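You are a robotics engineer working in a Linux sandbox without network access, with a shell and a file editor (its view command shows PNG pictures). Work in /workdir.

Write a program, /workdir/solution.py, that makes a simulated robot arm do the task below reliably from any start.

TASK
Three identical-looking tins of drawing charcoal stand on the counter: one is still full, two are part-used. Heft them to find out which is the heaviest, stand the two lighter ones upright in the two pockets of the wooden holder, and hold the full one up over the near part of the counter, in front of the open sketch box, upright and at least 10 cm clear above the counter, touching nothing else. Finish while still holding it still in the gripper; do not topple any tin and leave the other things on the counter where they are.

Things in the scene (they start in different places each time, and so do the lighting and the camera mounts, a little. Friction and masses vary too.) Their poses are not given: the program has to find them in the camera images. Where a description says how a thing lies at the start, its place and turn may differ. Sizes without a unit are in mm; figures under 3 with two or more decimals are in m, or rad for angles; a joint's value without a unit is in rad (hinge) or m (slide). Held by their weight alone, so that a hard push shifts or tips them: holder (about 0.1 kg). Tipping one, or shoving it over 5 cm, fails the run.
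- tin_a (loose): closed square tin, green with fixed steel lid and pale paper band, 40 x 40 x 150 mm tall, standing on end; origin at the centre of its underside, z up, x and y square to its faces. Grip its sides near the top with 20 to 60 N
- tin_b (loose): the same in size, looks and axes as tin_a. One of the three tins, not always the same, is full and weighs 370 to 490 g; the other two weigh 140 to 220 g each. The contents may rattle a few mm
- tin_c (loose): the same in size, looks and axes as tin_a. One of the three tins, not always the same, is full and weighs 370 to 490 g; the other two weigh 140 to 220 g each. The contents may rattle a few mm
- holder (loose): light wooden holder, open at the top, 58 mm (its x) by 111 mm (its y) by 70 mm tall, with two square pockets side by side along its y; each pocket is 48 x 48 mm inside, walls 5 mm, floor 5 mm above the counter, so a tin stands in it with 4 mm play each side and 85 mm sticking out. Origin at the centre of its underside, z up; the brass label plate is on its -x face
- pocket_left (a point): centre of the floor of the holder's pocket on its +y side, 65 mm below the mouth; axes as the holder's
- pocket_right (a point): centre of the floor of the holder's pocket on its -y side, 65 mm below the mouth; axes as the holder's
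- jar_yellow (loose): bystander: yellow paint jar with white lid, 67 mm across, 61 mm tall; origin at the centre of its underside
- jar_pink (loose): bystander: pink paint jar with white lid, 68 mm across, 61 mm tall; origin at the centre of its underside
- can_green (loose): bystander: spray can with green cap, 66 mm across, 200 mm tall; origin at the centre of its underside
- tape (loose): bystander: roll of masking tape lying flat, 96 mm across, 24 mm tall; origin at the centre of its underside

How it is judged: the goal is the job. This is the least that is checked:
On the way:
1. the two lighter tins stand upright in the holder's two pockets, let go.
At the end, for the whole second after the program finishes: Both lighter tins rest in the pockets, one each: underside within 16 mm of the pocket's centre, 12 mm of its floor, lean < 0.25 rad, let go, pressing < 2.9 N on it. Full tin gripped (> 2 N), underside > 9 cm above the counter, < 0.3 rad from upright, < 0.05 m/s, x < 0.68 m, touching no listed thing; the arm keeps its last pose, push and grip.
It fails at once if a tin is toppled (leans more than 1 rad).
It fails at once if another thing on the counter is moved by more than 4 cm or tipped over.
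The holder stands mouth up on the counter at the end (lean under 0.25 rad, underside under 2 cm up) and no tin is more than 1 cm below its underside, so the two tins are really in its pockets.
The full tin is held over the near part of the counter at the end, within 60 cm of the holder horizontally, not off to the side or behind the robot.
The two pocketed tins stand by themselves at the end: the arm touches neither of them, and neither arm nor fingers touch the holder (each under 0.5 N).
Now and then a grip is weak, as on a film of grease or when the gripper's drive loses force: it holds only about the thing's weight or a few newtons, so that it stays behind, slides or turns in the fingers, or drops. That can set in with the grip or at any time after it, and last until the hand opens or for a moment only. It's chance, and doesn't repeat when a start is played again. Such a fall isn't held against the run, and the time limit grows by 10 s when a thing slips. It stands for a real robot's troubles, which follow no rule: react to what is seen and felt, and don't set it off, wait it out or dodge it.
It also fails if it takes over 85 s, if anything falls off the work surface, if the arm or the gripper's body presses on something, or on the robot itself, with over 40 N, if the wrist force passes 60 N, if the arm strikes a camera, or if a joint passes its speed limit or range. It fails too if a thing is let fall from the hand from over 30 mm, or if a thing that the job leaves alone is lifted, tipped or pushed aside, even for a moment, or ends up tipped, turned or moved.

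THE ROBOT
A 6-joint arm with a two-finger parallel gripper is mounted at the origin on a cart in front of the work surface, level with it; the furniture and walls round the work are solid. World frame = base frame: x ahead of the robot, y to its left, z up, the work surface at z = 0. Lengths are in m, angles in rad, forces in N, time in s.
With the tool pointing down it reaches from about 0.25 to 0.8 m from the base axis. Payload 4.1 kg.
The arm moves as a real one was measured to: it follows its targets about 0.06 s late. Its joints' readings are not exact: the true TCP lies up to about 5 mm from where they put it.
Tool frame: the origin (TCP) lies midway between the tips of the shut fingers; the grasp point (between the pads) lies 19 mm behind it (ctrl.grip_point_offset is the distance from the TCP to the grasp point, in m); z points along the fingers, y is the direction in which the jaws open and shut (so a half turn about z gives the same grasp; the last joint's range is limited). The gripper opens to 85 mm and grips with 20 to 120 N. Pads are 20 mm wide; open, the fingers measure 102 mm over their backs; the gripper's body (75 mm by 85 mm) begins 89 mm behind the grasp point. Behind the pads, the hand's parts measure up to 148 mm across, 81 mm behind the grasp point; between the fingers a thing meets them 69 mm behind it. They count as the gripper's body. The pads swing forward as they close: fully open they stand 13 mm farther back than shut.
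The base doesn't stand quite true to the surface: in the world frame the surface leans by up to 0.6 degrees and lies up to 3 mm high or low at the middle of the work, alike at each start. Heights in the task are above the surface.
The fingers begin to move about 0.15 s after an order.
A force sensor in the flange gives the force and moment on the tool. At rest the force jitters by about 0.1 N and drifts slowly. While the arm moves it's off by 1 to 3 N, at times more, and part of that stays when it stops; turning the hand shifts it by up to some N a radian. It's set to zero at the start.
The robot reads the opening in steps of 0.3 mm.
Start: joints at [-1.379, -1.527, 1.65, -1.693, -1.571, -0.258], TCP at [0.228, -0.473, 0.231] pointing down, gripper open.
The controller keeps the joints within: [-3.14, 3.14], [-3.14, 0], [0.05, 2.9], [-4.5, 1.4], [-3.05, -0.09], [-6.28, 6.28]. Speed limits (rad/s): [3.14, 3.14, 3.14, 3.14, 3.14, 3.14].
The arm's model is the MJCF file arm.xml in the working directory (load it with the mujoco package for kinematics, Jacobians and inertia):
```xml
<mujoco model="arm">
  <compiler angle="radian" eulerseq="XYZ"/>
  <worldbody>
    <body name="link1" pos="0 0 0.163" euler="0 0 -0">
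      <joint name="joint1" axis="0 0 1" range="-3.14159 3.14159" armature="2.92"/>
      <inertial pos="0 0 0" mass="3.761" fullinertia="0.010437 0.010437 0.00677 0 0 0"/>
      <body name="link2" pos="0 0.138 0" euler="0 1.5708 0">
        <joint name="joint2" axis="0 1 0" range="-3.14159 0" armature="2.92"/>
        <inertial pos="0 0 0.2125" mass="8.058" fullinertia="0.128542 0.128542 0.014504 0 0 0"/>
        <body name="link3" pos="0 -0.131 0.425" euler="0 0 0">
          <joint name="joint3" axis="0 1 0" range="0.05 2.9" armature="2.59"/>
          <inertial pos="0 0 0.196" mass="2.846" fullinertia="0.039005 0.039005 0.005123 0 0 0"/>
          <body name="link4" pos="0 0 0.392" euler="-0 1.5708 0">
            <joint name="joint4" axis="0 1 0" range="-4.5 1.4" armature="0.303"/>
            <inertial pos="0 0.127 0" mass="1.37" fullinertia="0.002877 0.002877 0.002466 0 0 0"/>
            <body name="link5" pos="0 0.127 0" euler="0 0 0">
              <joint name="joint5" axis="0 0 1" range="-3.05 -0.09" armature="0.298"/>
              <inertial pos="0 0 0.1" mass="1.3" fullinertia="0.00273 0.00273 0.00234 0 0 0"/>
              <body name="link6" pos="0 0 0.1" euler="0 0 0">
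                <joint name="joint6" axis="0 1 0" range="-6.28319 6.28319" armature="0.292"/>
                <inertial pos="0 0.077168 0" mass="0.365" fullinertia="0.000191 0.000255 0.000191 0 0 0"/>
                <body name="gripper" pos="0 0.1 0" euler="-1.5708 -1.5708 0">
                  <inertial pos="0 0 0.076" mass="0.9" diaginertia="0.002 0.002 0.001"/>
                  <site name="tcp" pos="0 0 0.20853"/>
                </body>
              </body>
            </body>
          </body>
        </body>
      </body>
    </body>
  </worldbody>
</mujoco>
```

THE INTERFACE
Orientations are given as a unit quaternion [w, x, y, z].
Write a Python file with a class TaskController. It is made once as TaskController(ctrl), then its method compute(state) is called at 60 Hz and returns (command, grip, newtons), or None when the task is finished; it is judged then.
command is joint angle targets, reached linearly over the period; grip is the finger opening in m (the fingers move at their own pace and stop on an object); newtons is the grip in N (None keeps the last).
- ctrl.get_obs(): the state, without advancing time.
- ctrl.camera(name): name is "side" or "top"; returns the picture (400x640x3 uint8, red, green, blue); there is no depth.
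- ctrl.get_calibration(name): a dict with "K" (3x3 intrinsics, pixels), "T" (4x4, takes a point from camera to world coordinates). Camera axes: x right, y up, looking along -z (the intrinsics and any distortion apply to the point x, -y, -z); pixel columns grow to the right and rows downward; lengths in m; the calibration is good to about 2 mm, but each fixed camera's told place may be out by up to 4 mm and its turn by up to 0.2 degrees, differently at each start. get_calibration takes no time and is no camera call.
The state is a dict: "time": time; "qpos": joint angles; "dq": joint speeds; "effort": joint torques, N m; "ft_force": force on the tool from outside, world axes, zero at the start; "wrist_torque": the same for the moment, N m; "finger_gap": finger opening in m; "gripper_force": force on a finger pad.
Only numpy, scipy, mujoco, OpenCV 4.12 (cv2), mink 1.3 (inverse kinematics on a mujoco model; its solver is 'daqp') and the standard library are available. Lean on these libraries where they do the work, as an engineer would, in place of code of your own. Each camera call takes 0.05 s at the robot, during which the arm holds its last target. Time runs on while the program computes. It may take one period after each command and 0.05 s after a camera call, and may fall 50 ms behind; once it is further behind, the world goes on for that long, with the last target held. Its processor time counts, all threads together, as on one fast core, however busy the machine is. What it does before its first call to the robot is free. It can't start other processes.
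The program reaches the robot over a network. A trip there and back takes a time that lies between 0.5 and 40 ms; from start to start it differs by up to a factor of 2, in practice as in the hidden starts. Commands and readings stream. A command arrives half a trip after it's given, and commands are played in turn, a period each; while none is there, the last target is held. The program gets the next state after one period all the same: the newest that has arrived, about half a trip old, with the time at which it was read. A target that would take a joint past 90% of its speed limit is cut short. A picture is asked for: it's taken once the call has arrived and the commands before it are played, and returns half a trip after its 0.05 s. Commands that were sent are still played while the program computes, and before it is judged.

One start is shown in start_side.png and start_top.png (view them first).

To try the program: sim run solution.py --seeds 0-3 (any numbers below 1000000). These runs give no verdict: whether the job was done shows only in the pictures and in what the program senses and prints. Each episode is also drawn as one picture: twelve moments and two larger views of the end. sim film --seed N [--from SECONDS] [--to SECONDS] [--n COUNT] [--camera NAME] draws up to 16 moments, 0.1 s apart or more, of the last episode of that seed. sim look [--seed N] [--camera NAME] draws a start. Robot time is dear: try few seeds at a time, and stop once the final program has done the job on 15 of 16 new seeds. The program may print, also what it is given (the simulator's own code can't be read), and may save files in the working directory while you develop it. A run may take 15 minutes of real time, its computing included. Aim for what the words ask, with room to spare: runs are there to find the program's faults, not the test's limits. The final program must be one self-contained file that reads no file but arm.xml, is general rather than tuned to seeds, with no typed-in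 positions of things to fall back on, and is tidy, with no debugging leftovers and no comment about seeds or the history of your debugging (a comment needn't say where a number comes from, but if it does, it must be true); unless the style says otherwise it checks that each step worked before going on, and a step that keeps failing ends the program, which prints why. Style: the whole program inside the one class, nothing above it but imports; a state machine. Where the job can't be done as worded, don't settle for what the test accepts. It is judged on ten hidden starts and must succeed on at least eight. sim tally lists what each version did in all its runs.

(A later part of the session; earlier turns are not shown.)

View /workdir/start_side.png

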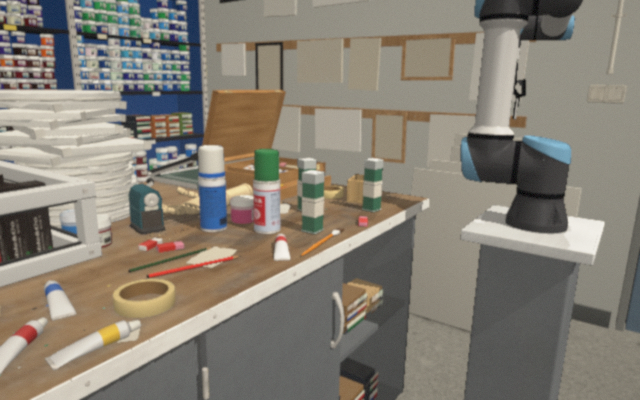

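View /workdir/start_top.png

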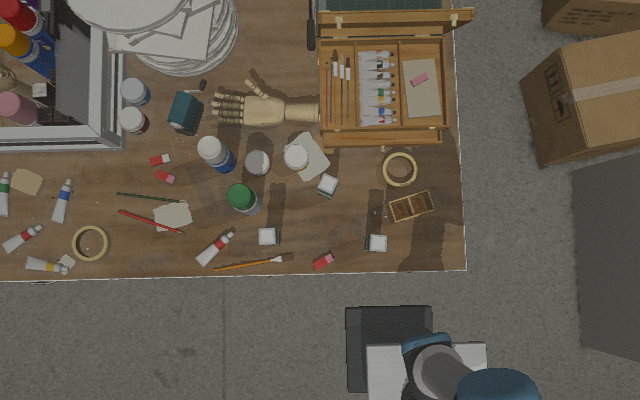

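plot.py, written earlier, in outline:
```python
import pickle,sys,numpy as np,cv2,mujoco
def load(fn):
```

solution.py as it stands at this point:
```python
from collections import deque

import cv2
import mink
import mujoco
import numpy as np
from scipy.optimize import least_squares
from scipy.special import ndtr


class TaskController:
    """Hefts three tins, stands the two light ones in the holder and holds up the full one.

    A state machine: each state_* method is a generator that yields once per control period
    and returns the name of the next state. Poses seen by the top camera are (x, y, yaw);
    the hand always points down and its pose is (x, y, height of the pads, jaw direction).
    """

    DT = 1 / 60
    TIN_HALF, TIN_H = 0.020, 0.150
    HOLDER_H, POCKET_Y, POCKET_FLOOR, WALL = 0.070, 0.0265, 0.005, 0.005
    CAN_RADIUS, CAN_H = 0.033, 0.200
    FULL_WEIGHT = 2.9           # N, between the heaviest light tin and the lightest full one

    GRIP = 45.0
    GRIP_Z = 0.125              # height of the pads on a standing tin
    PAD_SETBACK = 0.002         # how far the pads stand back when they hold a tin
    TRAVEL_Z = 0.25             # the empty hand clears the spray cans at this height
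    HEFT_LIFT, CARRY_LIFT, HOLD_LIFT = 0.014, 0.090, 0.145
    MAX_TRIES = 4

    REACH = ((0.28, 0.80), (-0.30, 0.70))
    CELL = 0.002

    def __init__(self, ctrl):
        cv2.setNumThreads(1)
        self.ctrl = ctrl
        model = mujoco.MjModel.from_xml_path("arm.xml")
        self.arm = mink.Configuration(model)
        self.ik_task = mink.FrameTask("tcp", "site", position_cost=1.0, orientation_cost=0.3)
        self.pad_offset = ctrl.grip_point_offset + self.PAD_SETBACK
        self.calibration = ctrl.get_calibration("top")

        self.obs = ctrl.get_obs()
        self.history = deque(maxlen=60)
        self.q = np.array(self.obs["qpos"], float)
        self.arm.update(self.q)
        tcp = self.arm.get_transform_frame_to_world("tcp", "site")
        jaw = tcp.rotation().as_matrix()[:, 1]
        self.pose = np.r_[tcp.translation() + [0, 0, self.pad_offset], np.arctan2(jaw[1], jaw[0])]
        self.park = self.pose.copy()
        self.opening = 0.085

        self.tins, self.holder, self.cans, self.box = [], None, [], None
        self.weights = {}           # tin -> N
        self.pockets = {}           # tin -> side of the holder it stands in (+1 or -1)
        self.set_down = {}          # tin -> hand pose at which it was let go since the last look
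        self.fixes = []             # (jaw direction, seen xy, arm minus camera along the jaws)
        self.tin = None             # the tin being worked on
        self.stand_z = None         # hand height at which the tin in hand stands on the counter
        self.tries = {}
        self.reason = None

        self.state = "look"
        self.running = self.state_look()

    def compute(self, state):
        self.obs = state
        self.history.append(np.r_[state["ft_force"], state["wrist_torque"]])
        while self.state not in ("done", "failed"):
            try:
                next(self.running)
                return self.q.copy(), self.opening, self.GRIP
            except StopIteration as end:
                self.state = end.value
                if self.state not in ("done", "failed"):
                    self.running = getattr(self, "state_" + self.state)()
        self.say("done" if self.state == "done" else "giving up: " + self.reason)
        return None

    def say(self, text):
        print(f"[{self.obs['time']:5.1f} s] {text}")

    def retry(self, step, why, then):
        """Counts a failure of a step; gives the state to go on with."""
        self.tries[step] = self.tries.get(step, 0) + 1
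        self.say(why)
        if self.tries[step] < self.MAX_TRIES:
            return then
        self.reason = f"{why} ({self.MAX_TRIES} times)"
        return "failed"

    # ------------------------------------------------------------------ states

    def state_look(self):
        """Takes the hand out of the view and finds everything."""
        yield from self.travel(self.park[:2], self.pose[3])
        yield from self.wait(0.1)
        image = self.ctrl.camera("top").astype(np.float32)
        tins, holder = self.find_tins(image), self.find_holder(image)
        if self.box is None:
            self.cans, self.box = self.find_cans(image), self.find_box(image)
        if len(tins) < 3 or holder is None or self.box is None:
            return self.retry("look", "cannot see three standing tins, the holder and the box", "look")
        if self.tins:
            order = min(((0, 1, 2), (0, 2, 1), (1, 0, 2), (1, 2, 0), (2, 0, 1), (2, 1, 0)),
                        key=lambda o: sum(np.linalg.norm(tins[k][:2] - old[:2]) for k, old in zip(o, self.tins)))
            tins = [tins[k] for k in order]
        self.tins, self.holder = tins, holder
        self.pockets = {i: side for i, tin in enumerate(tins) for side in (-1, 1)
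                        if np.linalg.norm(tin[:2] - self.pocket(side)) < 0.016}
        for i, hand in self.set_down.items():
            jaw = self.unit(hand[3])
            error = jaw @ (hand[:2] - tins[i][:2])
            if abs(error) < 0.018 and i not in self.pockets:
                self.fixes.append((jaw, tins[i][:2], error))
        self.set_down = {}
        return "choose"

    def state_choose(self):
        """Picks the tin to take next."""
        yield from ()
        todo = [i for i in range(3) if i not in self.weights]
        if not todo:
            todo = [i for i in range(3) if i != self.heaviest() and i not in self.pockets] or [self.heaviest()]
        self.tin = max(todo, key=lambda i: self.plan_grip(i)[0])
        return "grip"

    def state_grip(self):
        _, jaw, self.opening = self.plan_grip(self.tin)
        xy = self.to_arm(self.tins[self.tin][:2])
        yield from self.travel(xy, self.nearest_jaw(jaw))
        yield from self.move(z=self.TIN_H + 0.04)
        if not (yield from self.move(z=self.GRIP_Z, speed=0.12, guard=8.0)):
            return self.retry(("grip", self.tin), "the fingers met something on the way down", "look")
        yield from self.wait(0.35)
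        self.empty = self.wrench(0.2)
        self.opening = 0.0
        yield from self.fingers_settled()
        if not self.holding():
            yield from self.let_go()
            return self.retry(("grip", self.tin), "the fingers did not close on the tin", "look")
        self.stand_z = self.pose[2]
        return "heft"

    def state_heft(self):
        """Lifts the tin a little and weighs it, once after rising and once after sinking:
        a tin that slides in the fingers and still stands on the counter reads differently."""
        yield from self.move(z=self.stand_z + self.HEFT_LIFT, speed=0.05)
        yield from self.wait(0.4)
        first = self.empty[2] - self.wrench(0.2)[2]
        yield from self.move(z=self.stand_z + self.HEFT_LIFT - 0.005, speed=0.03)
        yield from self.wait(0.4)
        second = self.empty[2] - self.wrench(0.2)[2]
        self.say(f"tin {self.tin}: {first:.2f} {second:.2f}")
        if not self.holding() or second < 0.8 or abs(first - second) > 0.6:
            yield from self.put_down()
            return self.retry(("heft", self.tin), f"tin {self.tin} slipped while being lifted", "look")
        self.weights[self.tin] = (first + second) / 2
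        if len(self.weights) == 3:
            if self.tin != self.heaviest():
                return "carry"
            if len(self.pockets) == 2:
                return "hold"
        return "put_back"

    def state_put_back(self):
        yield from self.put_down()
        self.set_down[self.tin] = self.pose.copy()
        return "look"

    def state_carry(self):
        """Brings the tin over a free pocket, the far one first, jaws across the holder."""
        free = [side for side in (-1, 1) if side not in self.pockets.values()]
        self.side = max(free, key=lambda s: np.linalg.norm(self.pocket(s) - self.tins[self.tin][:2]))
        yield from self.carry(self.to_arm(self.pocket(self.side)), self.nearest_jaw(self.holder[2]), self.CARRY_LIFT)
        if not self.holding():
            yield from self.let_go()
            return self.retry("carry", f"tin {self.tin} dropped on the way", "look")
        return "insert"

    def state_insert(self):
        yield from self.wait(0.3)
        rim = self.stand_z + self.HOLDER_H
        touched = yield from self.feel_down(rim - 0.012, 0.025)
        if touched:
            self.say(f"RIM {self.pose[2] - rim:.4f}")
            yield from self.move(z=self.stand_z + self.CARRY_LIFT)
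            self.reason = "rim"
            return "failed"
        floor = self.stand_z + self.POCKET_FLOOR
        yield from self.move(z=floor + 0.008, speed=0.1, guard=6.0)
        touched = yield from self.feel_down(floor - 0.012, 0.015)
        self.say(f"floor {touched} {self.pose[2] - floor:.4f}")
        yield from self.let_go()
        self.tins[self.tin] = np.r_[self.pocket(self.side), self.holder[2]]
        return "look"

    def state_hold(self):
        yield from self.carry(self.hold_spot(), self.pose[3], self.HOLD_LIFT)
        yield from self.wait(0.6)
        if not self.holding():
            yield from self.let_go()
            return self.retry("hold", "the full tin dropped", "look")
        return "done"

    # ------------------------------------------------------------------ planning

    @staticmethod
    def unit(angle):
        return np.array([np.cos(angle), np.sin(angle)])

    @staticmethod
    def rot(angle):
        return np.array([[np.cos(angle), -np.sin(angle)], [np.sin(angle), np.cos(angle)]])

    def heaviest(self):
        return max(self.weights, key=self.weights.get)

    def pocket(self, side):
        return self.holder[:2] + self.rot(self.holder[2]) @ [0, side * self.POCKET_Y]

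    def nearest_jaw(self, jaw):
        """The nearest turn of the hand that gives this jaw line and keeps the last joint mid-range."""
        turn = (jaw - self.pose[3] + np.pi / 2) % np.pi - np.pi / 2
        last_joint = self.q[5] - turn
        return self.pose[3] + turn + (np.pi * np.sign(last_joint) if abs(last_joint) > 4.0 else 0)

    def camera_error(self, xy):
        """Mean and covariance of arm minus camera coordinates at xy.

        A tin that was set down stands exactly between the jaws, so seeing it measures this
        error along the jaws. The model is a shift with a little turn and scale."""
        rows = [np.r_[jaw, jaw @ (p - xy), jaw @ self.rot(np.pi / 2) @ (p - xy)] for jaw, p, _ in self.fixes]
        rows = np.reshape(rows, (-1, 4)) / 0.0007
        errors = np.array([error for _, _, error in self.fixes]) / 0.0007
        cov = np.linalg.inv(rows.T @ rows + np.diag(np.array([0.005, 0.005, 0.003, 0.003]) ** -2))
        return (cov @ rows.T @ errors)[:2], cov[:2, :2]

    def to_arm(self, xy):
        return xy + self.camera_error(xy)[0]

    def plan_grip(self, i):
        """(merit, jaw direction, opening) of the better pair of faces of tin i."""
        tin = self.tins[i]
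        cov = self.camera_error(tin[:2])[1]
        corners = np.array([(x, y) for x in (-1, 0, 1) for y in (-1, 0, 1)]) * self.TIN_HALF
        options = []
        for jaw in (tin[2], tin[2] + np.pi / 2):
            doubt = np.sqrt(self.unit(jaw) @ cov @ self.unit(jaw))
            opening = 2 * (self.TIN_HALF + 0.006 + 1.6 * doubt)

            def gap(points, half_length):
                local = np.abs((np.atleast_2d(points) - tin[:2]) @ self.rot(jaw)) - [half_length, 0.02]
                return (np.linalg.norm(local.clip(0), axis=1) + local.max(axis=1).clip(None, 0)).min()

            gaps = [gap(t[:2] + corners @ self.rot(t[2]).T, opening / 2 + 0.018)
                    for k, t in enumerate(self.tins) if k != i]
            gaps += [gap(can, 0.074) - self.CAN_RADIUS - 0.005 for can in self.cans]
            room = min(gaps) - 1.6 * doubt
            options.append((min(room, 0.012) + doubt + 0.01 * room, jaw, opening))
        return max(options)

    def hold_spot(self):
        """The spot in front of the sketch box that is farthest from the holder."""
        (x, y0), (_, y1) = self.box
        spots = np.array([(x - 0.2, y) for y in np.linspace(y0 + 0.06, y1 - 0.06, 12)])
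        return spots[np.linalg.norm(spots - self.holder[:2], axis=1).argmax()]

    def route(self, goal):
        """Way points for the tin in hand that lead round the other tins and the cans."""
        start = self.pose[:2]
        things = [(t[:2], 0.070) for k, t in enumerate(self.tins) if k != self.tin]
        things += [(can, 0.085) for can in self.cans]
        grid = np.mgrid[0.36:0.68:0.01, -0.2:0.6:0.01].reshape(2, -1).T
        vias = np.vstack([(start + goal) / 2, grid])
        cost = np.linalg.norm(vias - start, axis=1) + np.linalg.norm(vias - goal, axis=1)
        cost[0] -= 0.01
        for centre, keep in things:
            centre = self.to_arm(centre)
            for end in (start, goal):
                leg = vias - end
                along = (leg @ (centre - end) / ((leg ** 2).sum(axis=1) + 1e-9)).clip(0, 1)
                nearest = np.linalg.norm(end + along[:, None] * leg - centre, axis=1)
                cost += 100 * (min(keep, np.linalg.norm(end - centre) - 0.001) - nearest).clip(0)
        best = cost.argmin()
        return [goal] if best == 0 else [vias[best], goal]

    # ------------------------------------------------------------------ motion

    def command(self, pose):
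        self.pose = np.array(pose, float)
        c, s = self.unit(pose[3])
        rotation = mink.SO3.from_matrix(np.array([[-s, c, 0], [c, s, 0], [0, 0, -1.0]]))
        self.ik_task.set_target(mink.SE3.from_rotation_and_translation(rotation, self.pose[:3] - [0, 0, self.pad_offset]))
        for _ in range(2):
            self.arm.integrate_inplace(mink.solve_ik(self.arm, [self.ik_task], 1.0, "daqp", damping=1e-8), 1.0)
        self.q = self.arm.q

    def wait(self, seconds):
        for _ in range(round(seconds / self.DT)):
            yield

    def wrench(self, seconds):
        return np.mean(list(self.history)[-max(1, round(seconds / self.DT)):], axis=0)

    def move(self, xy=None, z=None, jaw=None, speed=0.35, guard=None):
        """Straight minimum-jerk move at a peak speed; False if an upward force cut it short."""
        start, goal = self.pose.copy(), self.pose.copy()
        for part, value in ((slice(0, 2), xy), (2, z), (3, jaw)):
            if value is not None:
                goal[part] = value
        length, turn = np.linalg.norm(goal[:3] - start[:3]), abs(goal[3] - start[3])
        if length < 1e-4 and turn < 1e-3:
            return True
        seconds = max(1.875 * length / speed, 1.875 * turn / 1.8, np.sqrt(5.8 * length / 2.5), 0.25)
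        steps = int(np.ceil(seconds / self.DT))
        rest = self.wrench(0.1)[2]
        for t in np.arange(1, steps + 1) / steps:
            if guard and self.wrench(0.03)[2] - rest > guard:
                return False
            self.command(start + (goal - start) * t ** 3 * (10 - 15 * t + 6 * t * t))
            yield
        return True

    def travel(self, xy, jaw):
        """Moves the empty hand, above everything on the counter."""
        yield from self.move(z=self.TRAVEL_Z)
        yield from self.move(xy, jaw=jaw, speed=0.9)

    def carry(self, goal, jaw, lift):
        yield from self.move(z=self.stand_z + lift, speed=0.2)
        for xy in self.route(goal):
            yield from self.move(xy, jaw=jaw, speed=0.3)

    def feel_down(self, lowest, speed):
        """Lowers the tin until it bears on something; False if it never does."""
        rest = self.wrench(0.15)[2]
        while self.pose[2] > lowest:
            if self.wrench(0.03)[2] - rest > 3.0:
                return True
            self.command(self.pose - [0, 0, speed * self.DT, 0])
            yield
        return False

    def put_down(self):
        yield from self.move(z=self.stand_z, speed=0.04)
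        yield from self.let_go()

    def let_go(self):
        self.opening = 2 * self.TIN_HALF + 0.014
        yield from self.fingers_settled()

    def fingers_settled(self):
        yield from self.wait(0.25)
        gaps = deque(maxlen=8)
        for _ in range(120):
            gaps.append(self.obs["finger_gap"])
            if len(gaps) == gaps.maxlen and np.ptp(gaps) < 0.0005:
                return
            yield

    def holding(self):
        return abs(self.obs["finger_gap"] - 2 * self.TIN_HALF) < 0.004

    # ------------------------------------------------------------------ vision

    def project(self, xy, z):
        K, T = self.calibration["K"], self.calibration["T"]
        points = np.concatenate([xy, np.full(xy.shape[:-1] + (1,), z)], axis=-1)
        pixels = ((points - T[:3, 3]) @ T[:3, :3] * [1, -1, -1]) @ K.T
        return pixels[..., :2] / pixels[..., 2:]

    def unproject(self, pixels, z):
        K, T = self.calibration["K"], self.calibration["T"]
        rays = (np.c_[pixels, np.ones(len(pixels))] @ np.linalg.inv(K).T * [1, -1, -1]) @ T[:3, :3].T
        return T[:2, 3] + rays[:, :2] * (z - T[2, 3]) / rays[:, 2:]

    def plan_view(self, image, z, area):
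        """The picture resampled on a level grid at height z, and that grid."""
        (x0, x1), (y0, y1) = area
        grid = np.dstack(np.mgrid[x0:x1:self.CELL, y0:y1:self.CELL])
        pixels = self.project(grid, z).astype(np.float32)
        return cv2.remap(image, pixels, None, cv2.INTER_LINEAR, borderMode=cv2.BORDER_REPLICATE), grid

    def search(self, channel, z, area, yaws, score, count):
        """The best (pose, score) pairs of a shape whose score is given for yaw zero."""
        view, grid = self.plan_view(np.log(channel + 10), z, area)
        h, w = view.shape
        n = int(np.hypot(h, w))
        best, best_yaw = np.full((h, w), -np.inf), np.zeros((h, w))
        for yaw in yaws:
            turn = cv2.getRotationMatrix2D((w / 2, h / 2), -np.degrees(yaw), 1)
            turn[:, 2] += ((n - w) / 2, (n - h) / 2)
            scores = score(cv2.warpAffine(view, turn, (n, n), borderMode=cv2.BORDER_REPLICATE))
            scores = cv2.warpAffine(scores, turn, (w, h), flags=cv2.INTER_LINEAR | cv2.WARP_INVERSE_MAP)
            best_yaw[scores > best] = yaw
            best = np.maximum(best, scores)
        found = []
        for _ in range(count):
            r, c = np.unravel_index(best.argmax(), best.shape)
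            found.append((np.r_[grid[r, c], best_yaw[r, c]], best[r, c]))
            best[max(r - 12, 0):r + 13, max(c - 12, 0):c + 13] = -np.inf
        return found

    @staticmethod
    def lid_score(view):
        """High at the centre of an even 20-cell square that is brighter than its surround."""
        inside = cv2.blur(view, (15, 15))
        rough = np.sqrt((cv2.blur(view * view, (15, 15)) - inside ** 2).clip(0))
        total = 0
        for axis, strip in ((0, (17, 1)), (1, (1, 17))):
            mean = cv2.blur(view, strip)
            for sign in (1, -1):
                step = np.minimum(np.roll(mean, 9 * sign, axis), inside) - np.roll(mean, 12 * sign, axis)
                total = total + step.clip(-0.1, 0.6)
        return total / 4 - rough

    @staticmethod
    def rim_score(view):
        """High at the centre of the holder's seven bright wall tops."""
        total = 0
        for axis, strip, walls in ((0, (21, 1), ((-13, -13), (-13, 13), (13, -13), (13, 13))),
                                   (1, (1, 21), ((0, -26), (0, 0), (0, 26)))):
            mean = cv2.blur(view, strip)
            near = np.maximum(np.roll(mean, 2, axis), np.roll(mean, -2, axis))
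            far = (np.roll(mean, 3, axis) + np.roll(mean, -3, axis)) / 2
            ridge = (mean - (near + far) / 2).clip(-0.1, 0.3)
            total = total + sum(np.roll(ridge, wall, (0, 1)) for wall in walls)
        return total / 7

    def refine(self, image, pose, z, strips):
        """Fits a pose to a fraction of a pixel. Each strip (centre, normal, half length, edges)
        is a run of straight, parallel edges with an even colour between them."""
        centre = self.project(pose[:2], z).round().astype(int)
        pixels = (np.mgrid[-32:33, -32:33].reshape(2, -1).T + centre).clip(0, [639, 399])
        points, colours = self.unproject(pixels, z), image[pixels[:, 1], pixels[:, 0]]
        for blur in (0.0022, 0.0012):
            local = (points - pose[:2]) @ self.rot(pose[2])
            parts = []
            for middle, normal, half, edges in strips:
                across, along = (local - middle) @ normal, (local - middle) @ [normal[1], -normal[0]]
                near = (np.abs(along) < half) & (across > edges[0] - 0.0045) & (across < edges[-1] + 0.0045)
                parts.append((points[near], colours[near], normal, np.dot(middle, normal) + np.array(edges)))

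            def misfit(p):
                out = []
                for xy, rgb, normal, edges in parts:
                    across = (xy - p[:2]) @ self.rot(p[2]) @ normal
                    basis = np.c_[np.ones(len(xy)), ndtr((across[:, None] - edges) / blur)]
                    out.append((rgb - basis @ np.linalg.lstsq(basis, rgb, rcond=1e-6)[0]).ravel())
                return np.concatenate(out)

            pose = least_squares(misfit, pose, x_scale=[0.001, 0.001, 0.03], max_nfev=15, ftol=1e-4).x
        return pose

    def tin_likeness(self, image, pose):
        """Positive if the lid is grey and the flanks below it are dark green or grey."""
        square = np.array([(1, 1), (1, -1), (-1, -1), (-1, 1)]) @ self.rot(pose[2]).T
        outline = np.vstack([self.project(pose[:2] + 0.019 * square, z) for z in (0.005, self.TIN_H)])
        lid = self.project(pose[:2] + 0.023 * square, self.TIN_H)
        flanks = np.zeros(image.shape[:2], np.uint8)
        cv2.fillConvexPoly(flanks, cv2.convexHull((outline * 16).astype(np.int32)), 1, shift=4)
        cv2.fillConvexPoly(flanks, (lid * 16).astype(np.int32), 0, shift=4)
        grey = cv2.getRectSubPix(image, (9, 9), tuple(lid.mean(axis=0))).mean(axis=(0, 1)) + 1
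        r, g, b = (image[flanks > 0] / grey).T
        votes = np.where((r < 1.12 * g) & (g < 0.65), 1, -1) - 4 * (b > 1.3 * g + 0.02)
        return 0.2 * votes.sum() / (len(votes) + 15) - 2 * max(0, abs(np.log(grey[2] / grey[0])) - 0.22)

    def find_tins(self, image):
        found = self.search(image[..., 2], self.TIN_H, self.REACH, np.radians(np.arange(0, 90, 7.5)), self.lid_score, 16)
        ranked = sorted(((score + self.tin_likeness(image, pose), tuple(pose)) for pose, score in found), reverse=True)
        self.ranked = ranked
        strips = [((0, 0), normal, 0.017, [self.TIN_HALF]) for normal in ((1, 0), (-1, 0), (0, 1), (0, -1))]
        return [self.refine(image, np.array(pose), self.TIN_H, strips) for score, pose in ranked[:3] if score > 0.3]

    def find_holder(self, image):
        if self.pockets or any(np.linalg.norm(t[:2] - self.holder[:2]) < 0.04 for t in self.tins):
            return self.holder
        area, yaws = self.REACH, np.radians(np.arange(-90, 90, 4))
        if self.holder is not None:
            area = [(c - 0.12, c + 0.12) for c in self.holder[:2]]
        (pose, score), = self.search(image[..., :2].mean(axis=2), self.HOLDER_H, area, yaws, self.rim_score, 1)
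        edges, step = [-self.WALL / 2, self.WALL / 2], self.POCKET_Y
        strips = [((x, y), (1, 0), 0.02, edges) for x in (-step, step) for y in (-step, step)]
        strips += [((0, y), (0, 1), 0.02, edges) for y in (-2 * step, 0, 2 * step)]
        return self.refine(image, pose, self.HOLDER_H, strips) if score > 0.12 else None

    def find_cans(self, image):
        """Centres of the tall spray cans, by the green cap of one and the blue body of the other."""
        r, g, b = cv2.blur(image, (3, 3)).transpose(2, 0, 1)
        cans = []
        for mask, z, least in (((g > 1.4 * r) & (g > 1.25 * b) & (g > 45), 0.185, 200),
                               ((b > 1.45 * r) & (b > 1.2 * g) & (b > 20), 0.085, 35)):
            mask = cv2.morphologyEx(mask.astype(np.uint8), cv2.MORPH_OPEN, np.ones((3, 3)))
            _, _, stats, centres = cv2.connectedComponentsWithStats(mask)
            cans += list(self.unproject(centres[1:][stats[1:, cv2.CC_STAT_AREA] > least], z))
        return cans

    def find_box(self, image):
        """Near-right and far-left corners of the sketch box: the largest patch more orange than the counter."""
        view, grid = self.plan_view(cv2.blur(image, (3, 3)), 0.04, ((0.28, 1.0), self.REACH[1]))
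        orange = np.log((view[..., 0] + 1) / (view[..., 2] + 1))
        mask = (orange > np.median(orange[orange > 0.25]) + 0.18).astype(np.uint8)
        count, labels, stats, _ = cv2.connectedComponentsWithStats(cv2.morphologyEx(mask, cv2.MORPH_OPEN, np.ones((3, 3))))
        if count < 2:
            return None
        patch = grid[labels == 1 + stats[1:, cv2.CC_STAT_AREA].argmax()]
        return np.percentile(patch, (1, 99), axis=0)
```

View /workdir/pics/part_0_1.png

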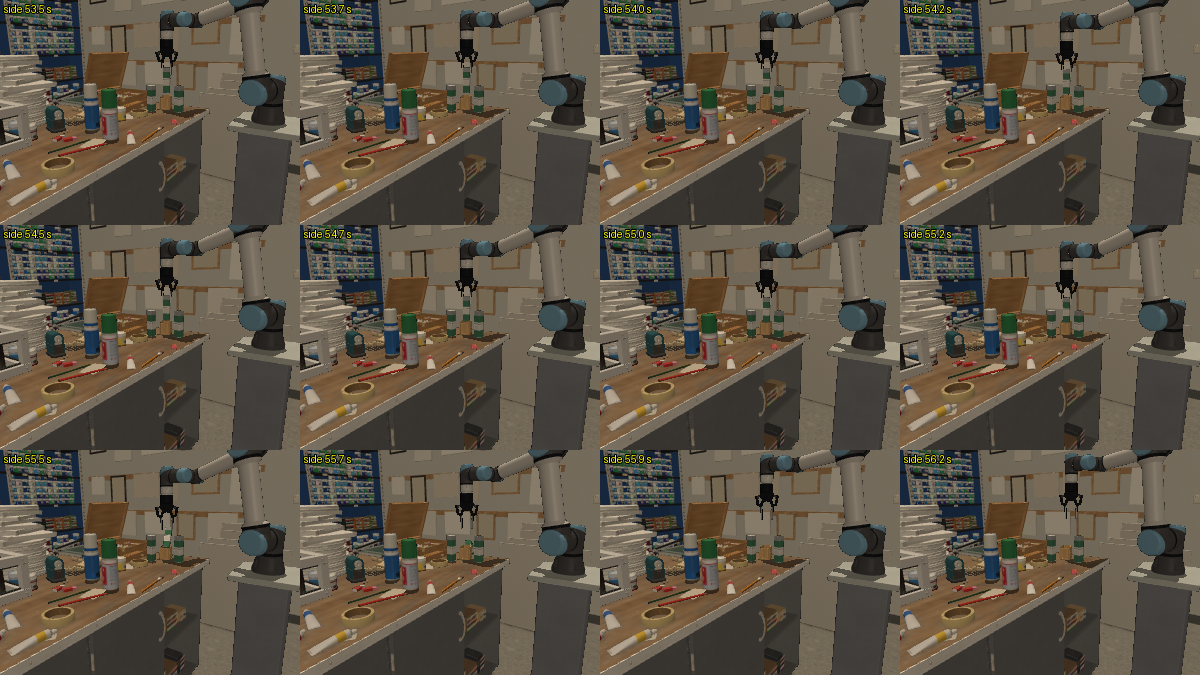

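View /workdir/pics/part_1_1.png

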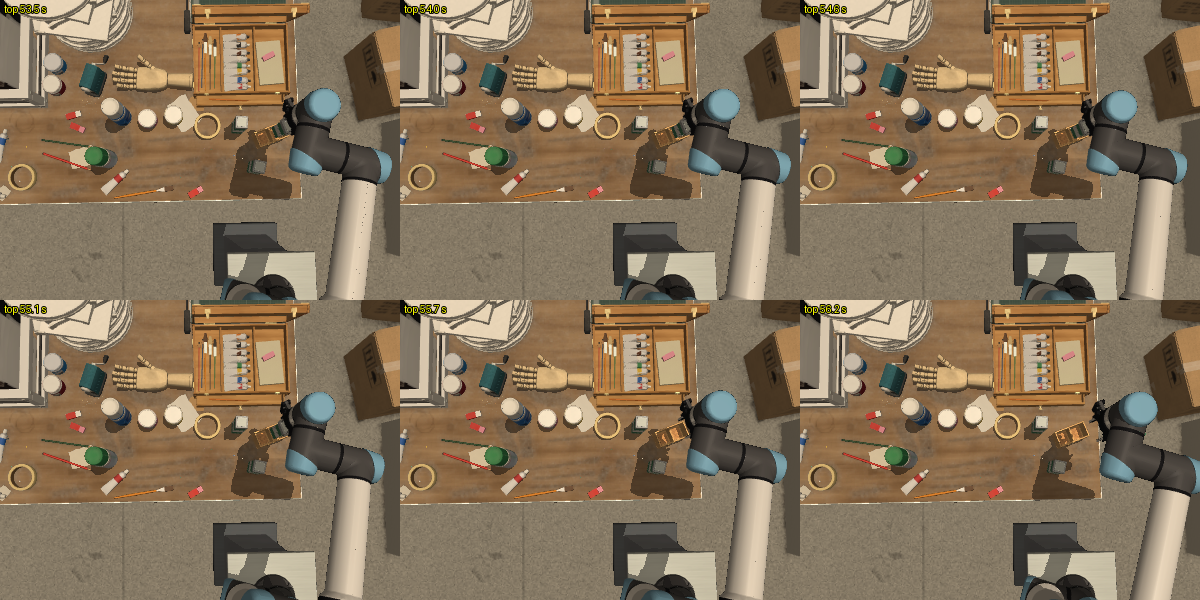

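```bash
cd /workdir; cat > q.py <<'E'
from plot import *
np.set_printoptions(precision=3,suppress=True,linewidth=200)
A=load('logs/1799219232836271365.pkl')
L=[r for r in A if r[0]=='t']
def est(r):
    d.qpos[:]=r[1]['qpos']; d.qvel[:]=0; mujoco.mj_forward(m,d); J=np.zeros((6,6)); mujoco.mj_jacSite(m,d,J[:3],J[3:],0)
    return -np.linalg.solve(J.T,r[1]['effort']-d.qfrc_bias)
for r in L:
    t=r[1]['time']
    if 53.4<t<55.5 and (round(t*60)%6==0 or 55<t<55.3): print('%.2f'%t,fk(r[1]['qpos'])*1e3,r[3][3].round(3),est(r),r[1]['ft_force'],r[1]['wrist_torque'])
print([r for r in A if r[0]=='look'][-2])
a=cv2.imread('pics/part_0_1.png'); b=cv2.imread('pics/part_1_1.png')
c=np.hstack([a[225*j+55:225*j+125,300*i+140:300*i+200] for j,i in((0,0),(1,2),(1,3),(2,0),(2,1))])
e=np.hstack([b[300*j+90:300*j+170,400*i+230:400*i+330] for j,i in((0,0),(1,0),(1,1))])
cv2.imwrite('pics/z.png',cv2.resize(np.vstack([c,e]),None,fx=6,fy=6,interpolation=cv2.INTER_CUBIC))
E
python q.py
```

View /workdir/pics/z.png

```text
53.50 [583.362 -23.    214.694] 0.357 [ 4.67  -3.727 -0.994  1.085  1.494  0.085] [-3.587  5.455 -1.924] [-0.044 -0.033  0.055]
53.60 [583.356 -22.932 214.736] 0.357 [-0.347  0.412 -1.887 -0.119 -0.112 -0.007] [-3.676  5.963 -1.944] [ 0.049 -0.001  0.054]
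53.70 [583.357 -22.823 214.781] 0.357 [-0.283  0.319 -1.89  -0.092 -0.083  0.   ] [-3.678  5.648 -1.513] [0.051 0.007 0.06 ]
53.80 [583.365 -22.811 214.76 ] 0.357 [3.51  0.067 3.218 0.169 1.769 0.002] [-3.886  5.697 -1.492] [0.045 0.015 0.062]
53.90 [583.403 -22.821 212.954] 0.357 [ 0.143  0.2   -1.224 -0.024  0.147  0.01 ] [-3.942  5.049 -1.648] [0.053 0.007 0.058]
54.00 [583.353 -22.807 210.381] 0.357 [-0.065  0.219 -1.714 -0.064  0.018  0.005] [-3.148  5.572 -1.416] [0.055 0.003 0.049]
54.10 [583.347 -22.81  207.86 ] 0.357 [-0.023  0.186 -1.642 -0.045  0.034  0.002] [-3.647  4.578 -2.037] [0.038 0.001 0.05 ]
54.20 [583.341 -22.798 205.357] 0.357 [-0.066  0.218 -1.653 -0.051  0.013 -0.013] [-3.64   6.008 -1.847] [ 0.042 -0.003  0.046]
54.30 [583.352 -22.815 202.875] 0.357 [-0.04   0.201 -1.63  -0.055  0.034  0.001] [-3.585  5.325 -0.865] [0.054 0.017 0.058]
54.40 [583.357 -22.816 200.372] 0.357 [-0.01   0.24  -1.619 -0.063  0.039 -0.002] [-3.326  4.816 -0.833] [ 0.044 -0.004  0.056]
54.50 [583.353 -22.796 197.871] 0.357 [-0.028  0.224 -1.625 -0.051  0.037  0.005] [-3.546  5.881 -1.316] [0.044 0.001 0.058]
54.60 [583.345 -22.791 195.348] 0.357 [-0.11   0.194 -1.723 -0.047 -0.024  0.009] [-3.808  4.901 -1.547] [ 0.049 -0.     0.053]
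54.70 [583.345 -22.794 192.87 ] 0.357 [-0.063  0.225 -1.63  -0.048  0.024  0.012] [-3.092  5.263 -1.89 ] [0.048 0.003 0.041]
54.80 [583.344 -22.798 190.364] 0.357 [-0.074  0.203 -1.593 -0.05   0.025  0.006] [-3.047  5.292 -1.872] [0.044 0.005 0.051]
54.90 [583.344 -22.808 187.872] 0.357 [-0.127  0.227 -1.665 -0.052 -0.001 -0.001] [-3.447  5.457 -1.436] [0.038 0.    0.05 ]
55.00 [583.342 -22.808 185.365] 0.357 [-0.12   0.209 -1.62  -0.039  0.013  0.007] [-3.025  5.837 -1.38 ] [0.047 0.002 0.043]
55.02 [583.343 -22.808 184.961] 0.357 [-0.107  0.235 -1.687 -0.06  -0.012 -0.   ] [-2.882  6.025 -1.143] [ 0.048 -0.005  0.035]
55.03 [583.341 -22.797 184.531] 0.357 [-0.108  0.212 -1.641 -0.04   0.014  0.004] [-2.915  5.681 -1.344] [0.047 0.007 0.04 ]
55.05 [583.34  -22.808 184.118] 0.357 [-0.081  0.218 -1.638 -0.057  0.012 -0.002] [-3.337  5.641 -1.412] [ 0.056 -0.001  0.041]
55.07 [583.324 -22.817 183.674] 0.357 [-1.084  0.256 -3.034 -0.129 -0.513  0.002] [-3.581  5.534 -1.651] [ 0.05  -0.004  0.046]
55.08 [583.32  -22.769 183.311] 0.357 [-2.81   0.312 -6.256 -0.268 -1.474  0.002] [-4.204  5.85   0.896] [0.021 0.007 0.054]
55.10 [583.395 -22.827 183.109] 0.357 [-0.437 -1.143 -0.086 -0.021 -0.745  0.006] [-4.22   4.66   7.667] [-0.107  0.396  0.074]
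55.12 [583.47  -22.896 183.11 ] 0.357 [-3.286 -0.317  5.87  -0.076 -0.509  0.05 ] [-4.941  5.036  7.605] [-0.018  0.784  0.083]
55.13 [583.479 -22.918 183.114] 0.357 [-2.066 -0.267  7.247  0.031  0.288  0.033] [-5.305  5.326  7.764] [0.02  0.911 0.1  ]
55.15 [583.48  -22.911 183.075] 0.357 [-2.309 -0.143  8.116  0.027  0.349  0.04 ] [-5.508  5.24   8.306] [0.009 0.989 0.094]
55.17 [583.511 -22.953 183.064] 0.357 [-3.231 -0.242  7.841 -0.007 -0.02   0.054] [-5.615  5.473  9.222] [-0.015  1.085  0.1  ]
55.18 [583.53  -22.94  183.071] 0.357 [-3.546 -0.336  8.013  0.014 -0.068  0.058] [-5.982  5.202  9.31 ] [-0.003  1.162  0.103]
55.20 [583.525 -22.976 183.076] 0.357 [-3.431 -0.235  8.166  0.02   0.034  0.038] [-6.037  5.264  9.055] [0.021 1.177 0.096]
55.22 [583.53  -22.969 183.082] 0.357 [-3.21  -0.168  8.17   0.021  0.129  0.047] [-6.117  5.486  9.052] [0.034 1.182 0.091]
55.23 [583.518 -22.959 183.089] 0.357 [-3.019 -0.154  8.139  0.017  0.221  0.045] [-5.92   5.224  8.627] [0.041 1.166 0.102]
55.25 [583.527 -22.961 183.102] 0.357 [-2.882 -0.131  8.025  0.022  0.261  0.037] [-6.194  5.609  8.574] [0.039 1.154 0.093]
55.27 [583.517 -22.959 183.098] 0.357 [-2.809 -0.13   7.902  0.03   0.246  0.036] [-5.921  5.419  8.655] [0.035 1.147 0.095]
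55.28 [583.502 -22.947 183.069] 0.357 [-2.729 -0.198  7.875  0.074  0.285  0.06 ] [-5.911  5.408  8.535] [0.031 1.139 0.097]
55.30 [583.531 -22.906 183.038] 0.357 [-0.133  1.302  2.257 -0.241 -0.259 -0.001] [-2.523  5.792  1.447] [-0.044 -0.072  0.051]
55.40 [583.454 -22.828 182.616] 0.357 [-0.075  0.185 -0.16  -0.053 -0.049 -0.007] [-3.353  5.684  0.629] [0.047 0.012 0.051]
('look', 43.55, [array([0.604, 0.117, 1.495]), array([0.436, 0.459, 0.159]), array([0.457, 0.063, 1.345])], array([0.571, 0.004, 0.357]), [(array([-0.071, -0.997]), array([0.604, 0.117]), np.float64(0.001732004223377189)), (array([ 0.976, -0.217]), array([0.457, 0.063]), np.float64(0.0033390060987984185))])
```

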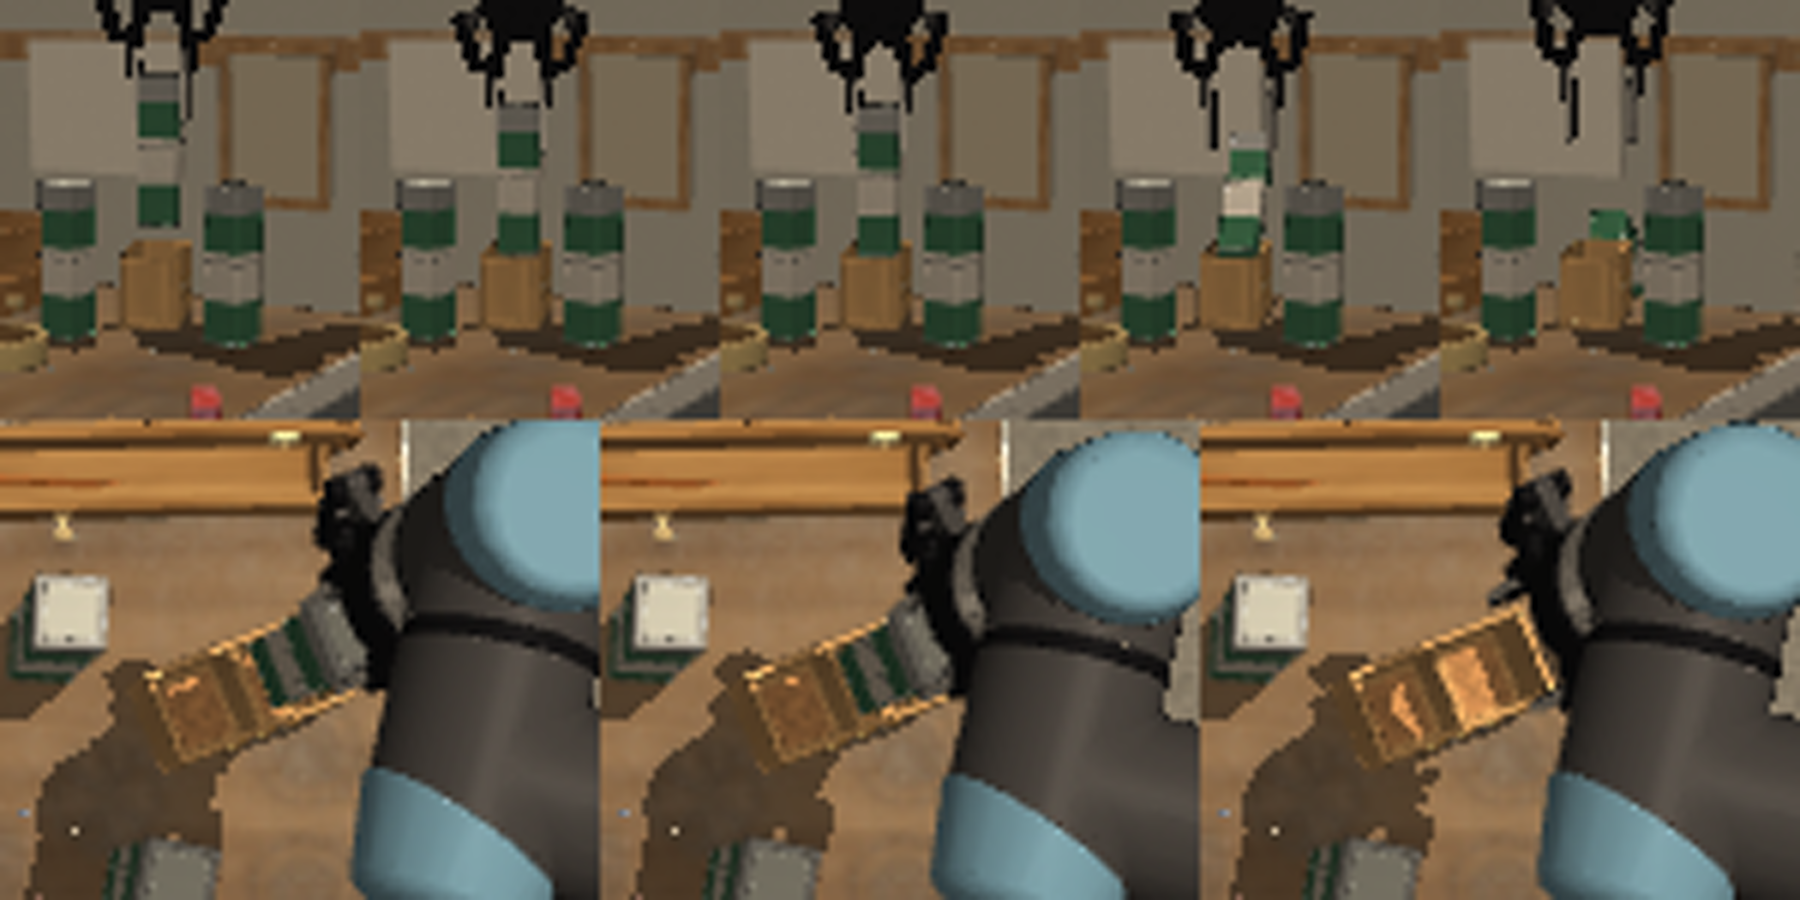

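```bash
cd /workdir; python - <<'E'
s=open('solution.py').read()
s=s.replace('''        self.history.append(np.r_[state["ft_force"], state["wrist_torque"]])
''','''        self.history.append(state)
''')
s=s.replace('''        self.arm = mink.Configuration(model)
''','''        self.arm = mink.Configuration(model)
        self.model, self.data = model, mujoco.MjData(model)
''')
a=s.index('    def wrench('); b=s.index('    def move(')
s=s[:a]+'''    def recent(self, key, seconds):
        return np.mean([s[key] for s in list(self.history)[-max(1, round(seconds / self.DT)):]], axis=0)

    def lift_force(self, seconds):
        return self.recent("ft_force", seconds)[2]

    def load(self, seconds=0.15):
        """Force and moment on the resting hand at the TCP, from the joint torques.
        Unlike the wrist sensor, they keep no offset from the moves before."""
        self.data.qpos[:] = self.recent("qpos", seconds)
        mujoco.mj_forward(self.model, self.data)
        jacobian = np.zeros((6, 6))
        mujoco.mj_jacSite(self.model, self.data, jacobian[:3], jacobian[3:], self.model.site("tcp").id)
        return np.linalg.solve(jacobian.T, self.data.qfrc_bias - self.recent("effort", seconds))

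'''+s[b:]
s=s.replace('self.wrench(0.1)[2]','self.lift_force(0.1)').replace('self.wrench(0.03)[2]','self.lift_force(0.03)').replace('self.wrench(0.15)[2]','self.lift_force(0.15)').replace('self.wrench(0.2)','self.load()')
s=s.replace("speed=0.9)","speed=0.6)")
open('solution.py','w').write(s)
E
cat solution.py devtail.py > dev.py; cat >> dev.py <<'E'
    def state_choose(s):
        yield from ()
        if len(s.fixes)<2: s.tin=[0,2][len(s.fixes)]
        else: s.tin=1; s.weights={0:1,2:5}
        return 'grip'
    def state_insert(s):
        np.set_printoptions(precision=3,suppress=True,linewidth=200)
        c=s.pose[:2].copy(); R=s.rot(s.holder[2])
        for off in ((0,0),(0,.008),(0,-.008),(.008,0),(-.008,0),(.008,.008),(0,0)):
            yield from s.move(c+R@off)
            yield from s.wait(.4)
            l0=s.load(); m0=s.recent('wrist_torque',.15); f0=s.recent('ft_force',.15)
            s.ctrl.camera('side'); s.ctrl.camera('top')
            t=yield from s.feel_down(s.stand_z+.04,.02)
            yield from s.wait(.4)
            print(off,t,'z %.1f'%((s.pose[2]-s.stand_z)*1e3),s.load()-l0,s.recent('ft_force',.15)-f0,s.recent('wrist_torque',.15)-m0)
            s.ctrl.camera('side'); s.ctrl.camera('top')
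            yield from s.move(z=s.stand_z+.085)
        return 'done'
E
sim run dev.py --seeds 1
```

```text
seed 1: ran (52.64 s, 0.57 s of it while the program computed)
  peaks (forces smoothed over 0.04 s; joint_speed as a share of its limit): {'wrist_N': 17.61, 'joint_speed': 0.61}
  printed:
    logs/1799219569503995418.pkl
      look 0.3 [[604.5, 115.3, 85.9], [437.2, 459.2, 9.5], [466.0, 60.4, 77.6], [571.3, 3.9, 20.5]] c [0. 0.] {}
    [  6.9 s] tin 0: 1.63 1.62
      look 10.7 [[604.3, 116.9, 85.7], [437.2, 459.2, 9.4], [466.0, 60.5, 77.5], [571.3, 3.9, 20.4]] c [-0.1 -1.6] {}
    [ 16.6 s] tin 2: 4.30 4.27
      look 20.1 [[604.3, 117.0, 85.7], [437.2, 459.2, 9.5], [462.8, 61.2, 77.2], [571.3, 3.9, 20.4]] c [ 3.1 -1.8] {}
    [ 27.0 s] tin 1: 1.96 1.95
    (0, 0) True z 56.7 [-4.437 -1.262 18.184  0.193  0.677  0.094] [-4.582 -1.433 18.713] [-0.193  2.036  0.097]
    (0, 0.008) True z 57.0 [-4.125 -0.636 16.865  0.08   0.648  0.048] [-4.623  0.095 17.011] [-0.119  1.918  0.062]
    (0, -0.008) False z 39.7 [ 0.044 -0.027  0.024  0.009  0.008 -0.006] [-0.242 -0.587  0.72 ] [0.013 0.    0.005]
    (0.008, 0) True z 66.7 [-1.258  1.977 13.725  0.153 -0.136  0.042] [-1.391  2.532 13.457] [0.761 0.246 0.039]
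    (-0.008, 0) True z 67.0 [-2.308  0.879 14.812 -0.123  0.43  -0.033] [-3.122  0.967 15.272] [ 0.156  1.134 -0.016]
    (0.008, 0.008) True z 66.7 [-1.335  2.152 14.04   0.146 -0.141  0.036] [-0.788  2.203 14.635] [0.825 0.275 0.026]
    (0, 0) True z 57.0 [-3.602 -0.889 14.949  0.154  0.562  0.068] [-3.244 -1.885 16.207] [-0.104  1.676  0.072]
    [ 51.3 s] done
seed 1 drawn, picture: /workdir/pics/film_27_1.png
1 run
```

```bash
cd /workdir; cat > q.py <<'E'
from plot import *
A=load('logs/1799219569503995418.pkl')
I=[r for r in A if r[0]=='im' and r[1]>28]
T=[r[3] for r in I if r[2]=='top']; S=[r[3] for r in I if r[2]=='side']
z=lambda a:cv2.resize(a,None,fx=8,fy=8,interpolation=cv2.INTER_NEAREST)
rows=[np.hstack([z(T[k][140:195,390:465]) for k in ks]) for ks in((0,1,4),(5,6,8))]
rows.append(np.hstack([z(S[k][130:205,305:380]) for k in (0,1,5)]))
cv2.imwrite('pics/z.png',(np.vstack(rows)[...,::-1]*1.5).clip(0,255).astype(np.uint8))
E
python q.py
```

View /workdir/pics/z.png

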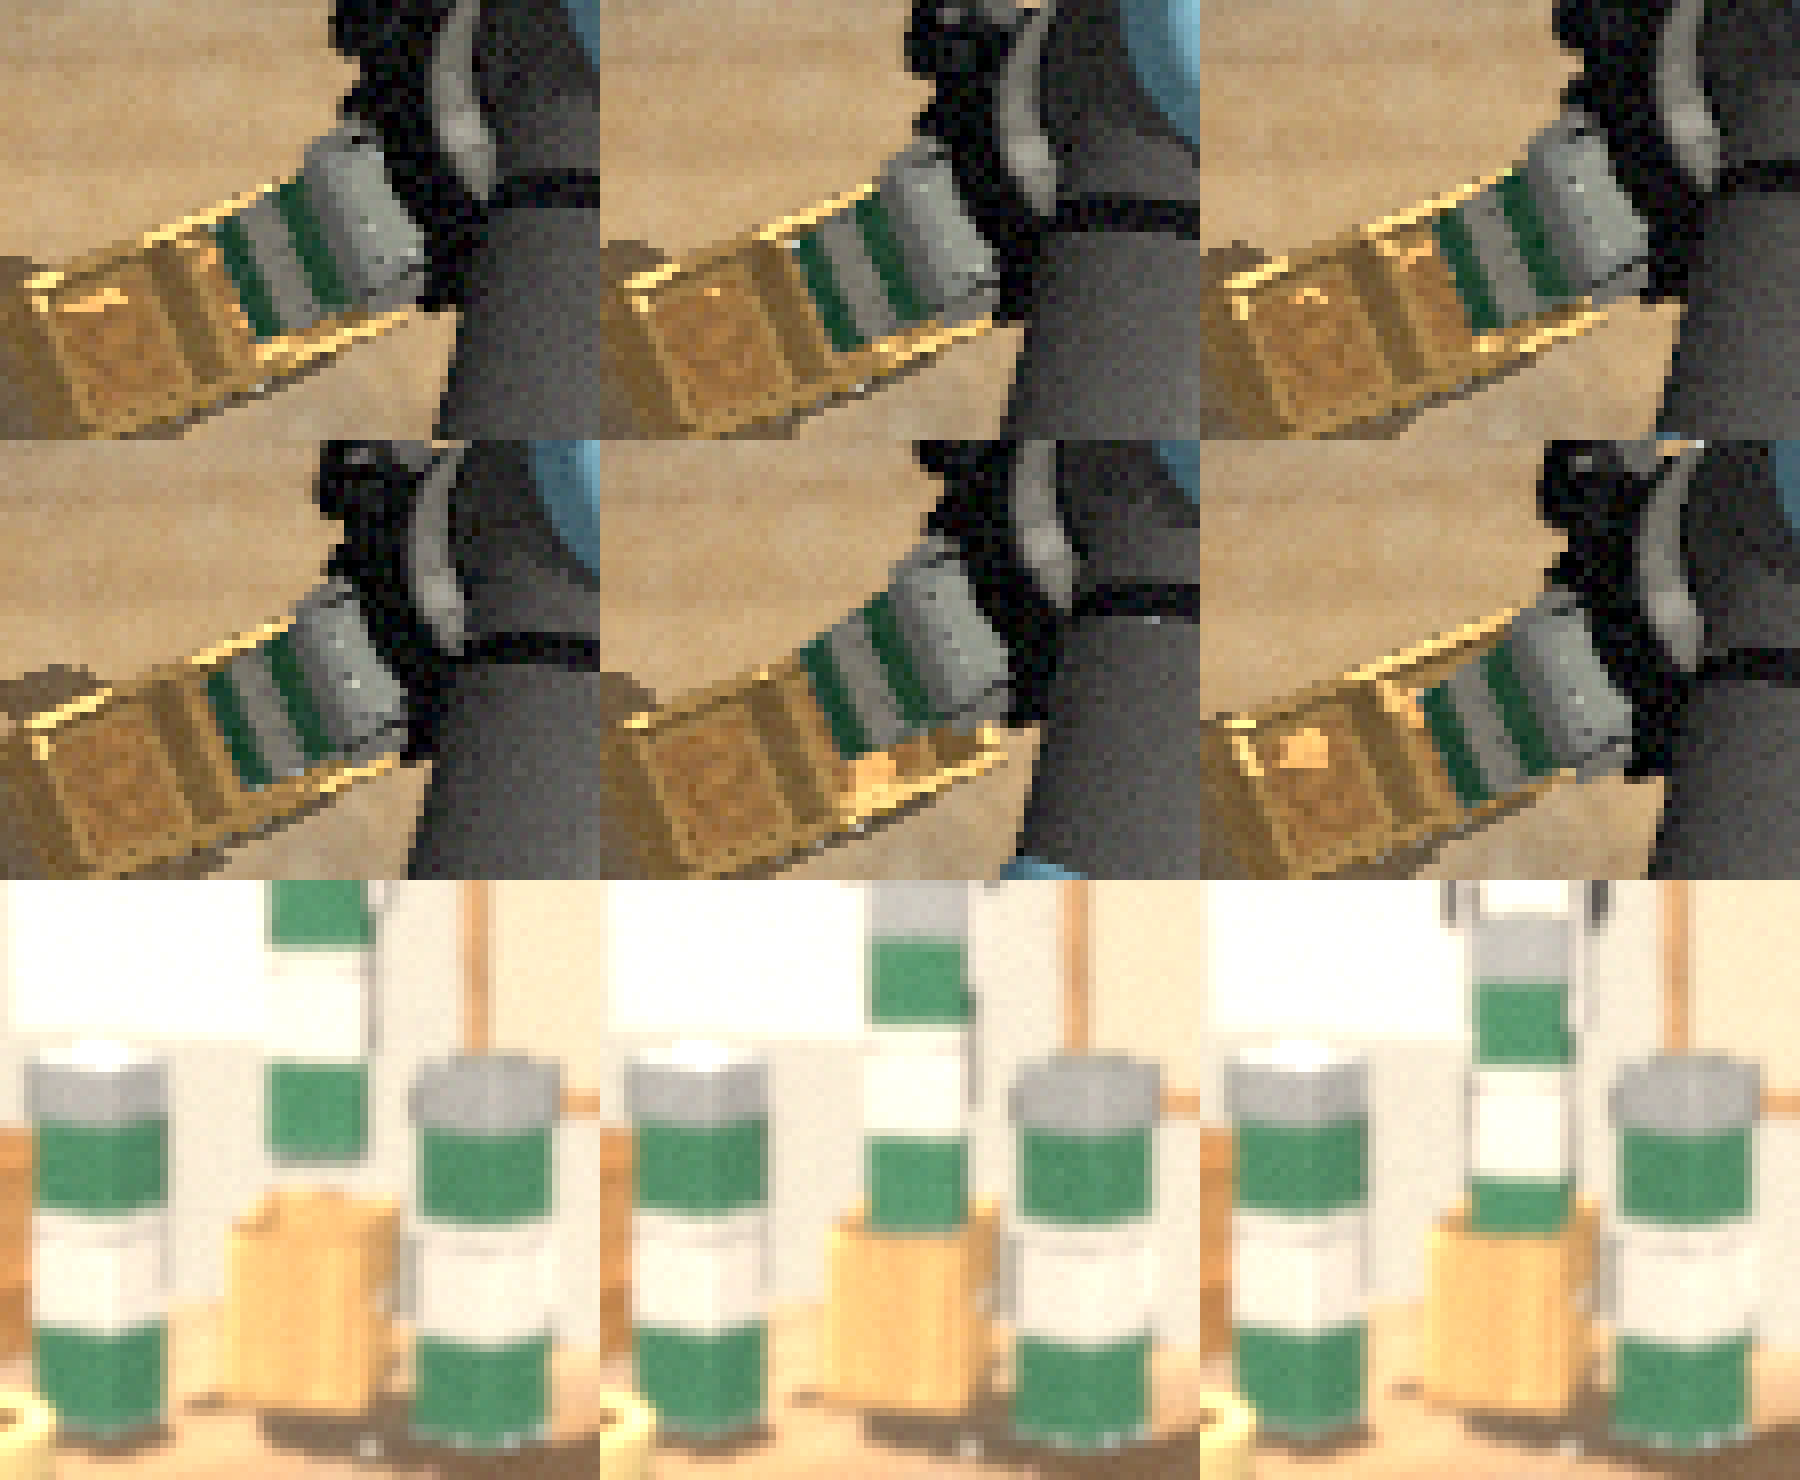

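```bash
cd /workdir; cat > bands.py <<'E'
import pickle,glob,numpy as np,cv2
from solution import TaskController
class C:
    grip_point_offset=0.0188
    def __init__(s,d): s.d=d
    def get_calibration(s,n): return s.d[n][1]
    def get_obs(s): return s.d['st']
out=[];ims=[]
for f in sorted(glob.glob('data/*.pkl')):
    d=pickle.load(open(f,'rb')); t=TaskController(C(d)); tins=t.find_tins(d['top'][0].astype(np.float32))
    t.calibration=d['side'][1]; cam=t.calibration['T'][:2,3]
    p=min(tins,key=lambda p:np.linalg.norm(p[:2]-cam)); u=(cam-p[:2])/np.linalg.norm(cam-p[:2])
    zs=np.arange(-.02,.17,.0005); uv=np.array([t.project(p[:2]+0.021*u,z) for z in zs]).astype(np.float32)
    c=cv2.remap(d['side'][0].astype(np.float32),uv[None],None,cv2.INTER_LINEAR)[0]
    g=c[:,1]-c[:,0]; m=g>np.percentile(g,85)/2; e=zs[1:][np.diff(m.astype(int))!=0]
    if len(e)==4: out.append(e)
out=np.array(out)*1e3; print(len(out),out.mean(0),out.std(0),np.diff(out).mean(0),np.diff(out).std(0))
E
python bands.py
```

```text
24 [  4.14583333  39.70833333  89.27083333 122.47916667] [3.3118448  3.40011233 3.25953463 3.16385566] [35.5625     49.5625     33.20833333] [1.01357967 0.71169545 0.4768968 ]
```

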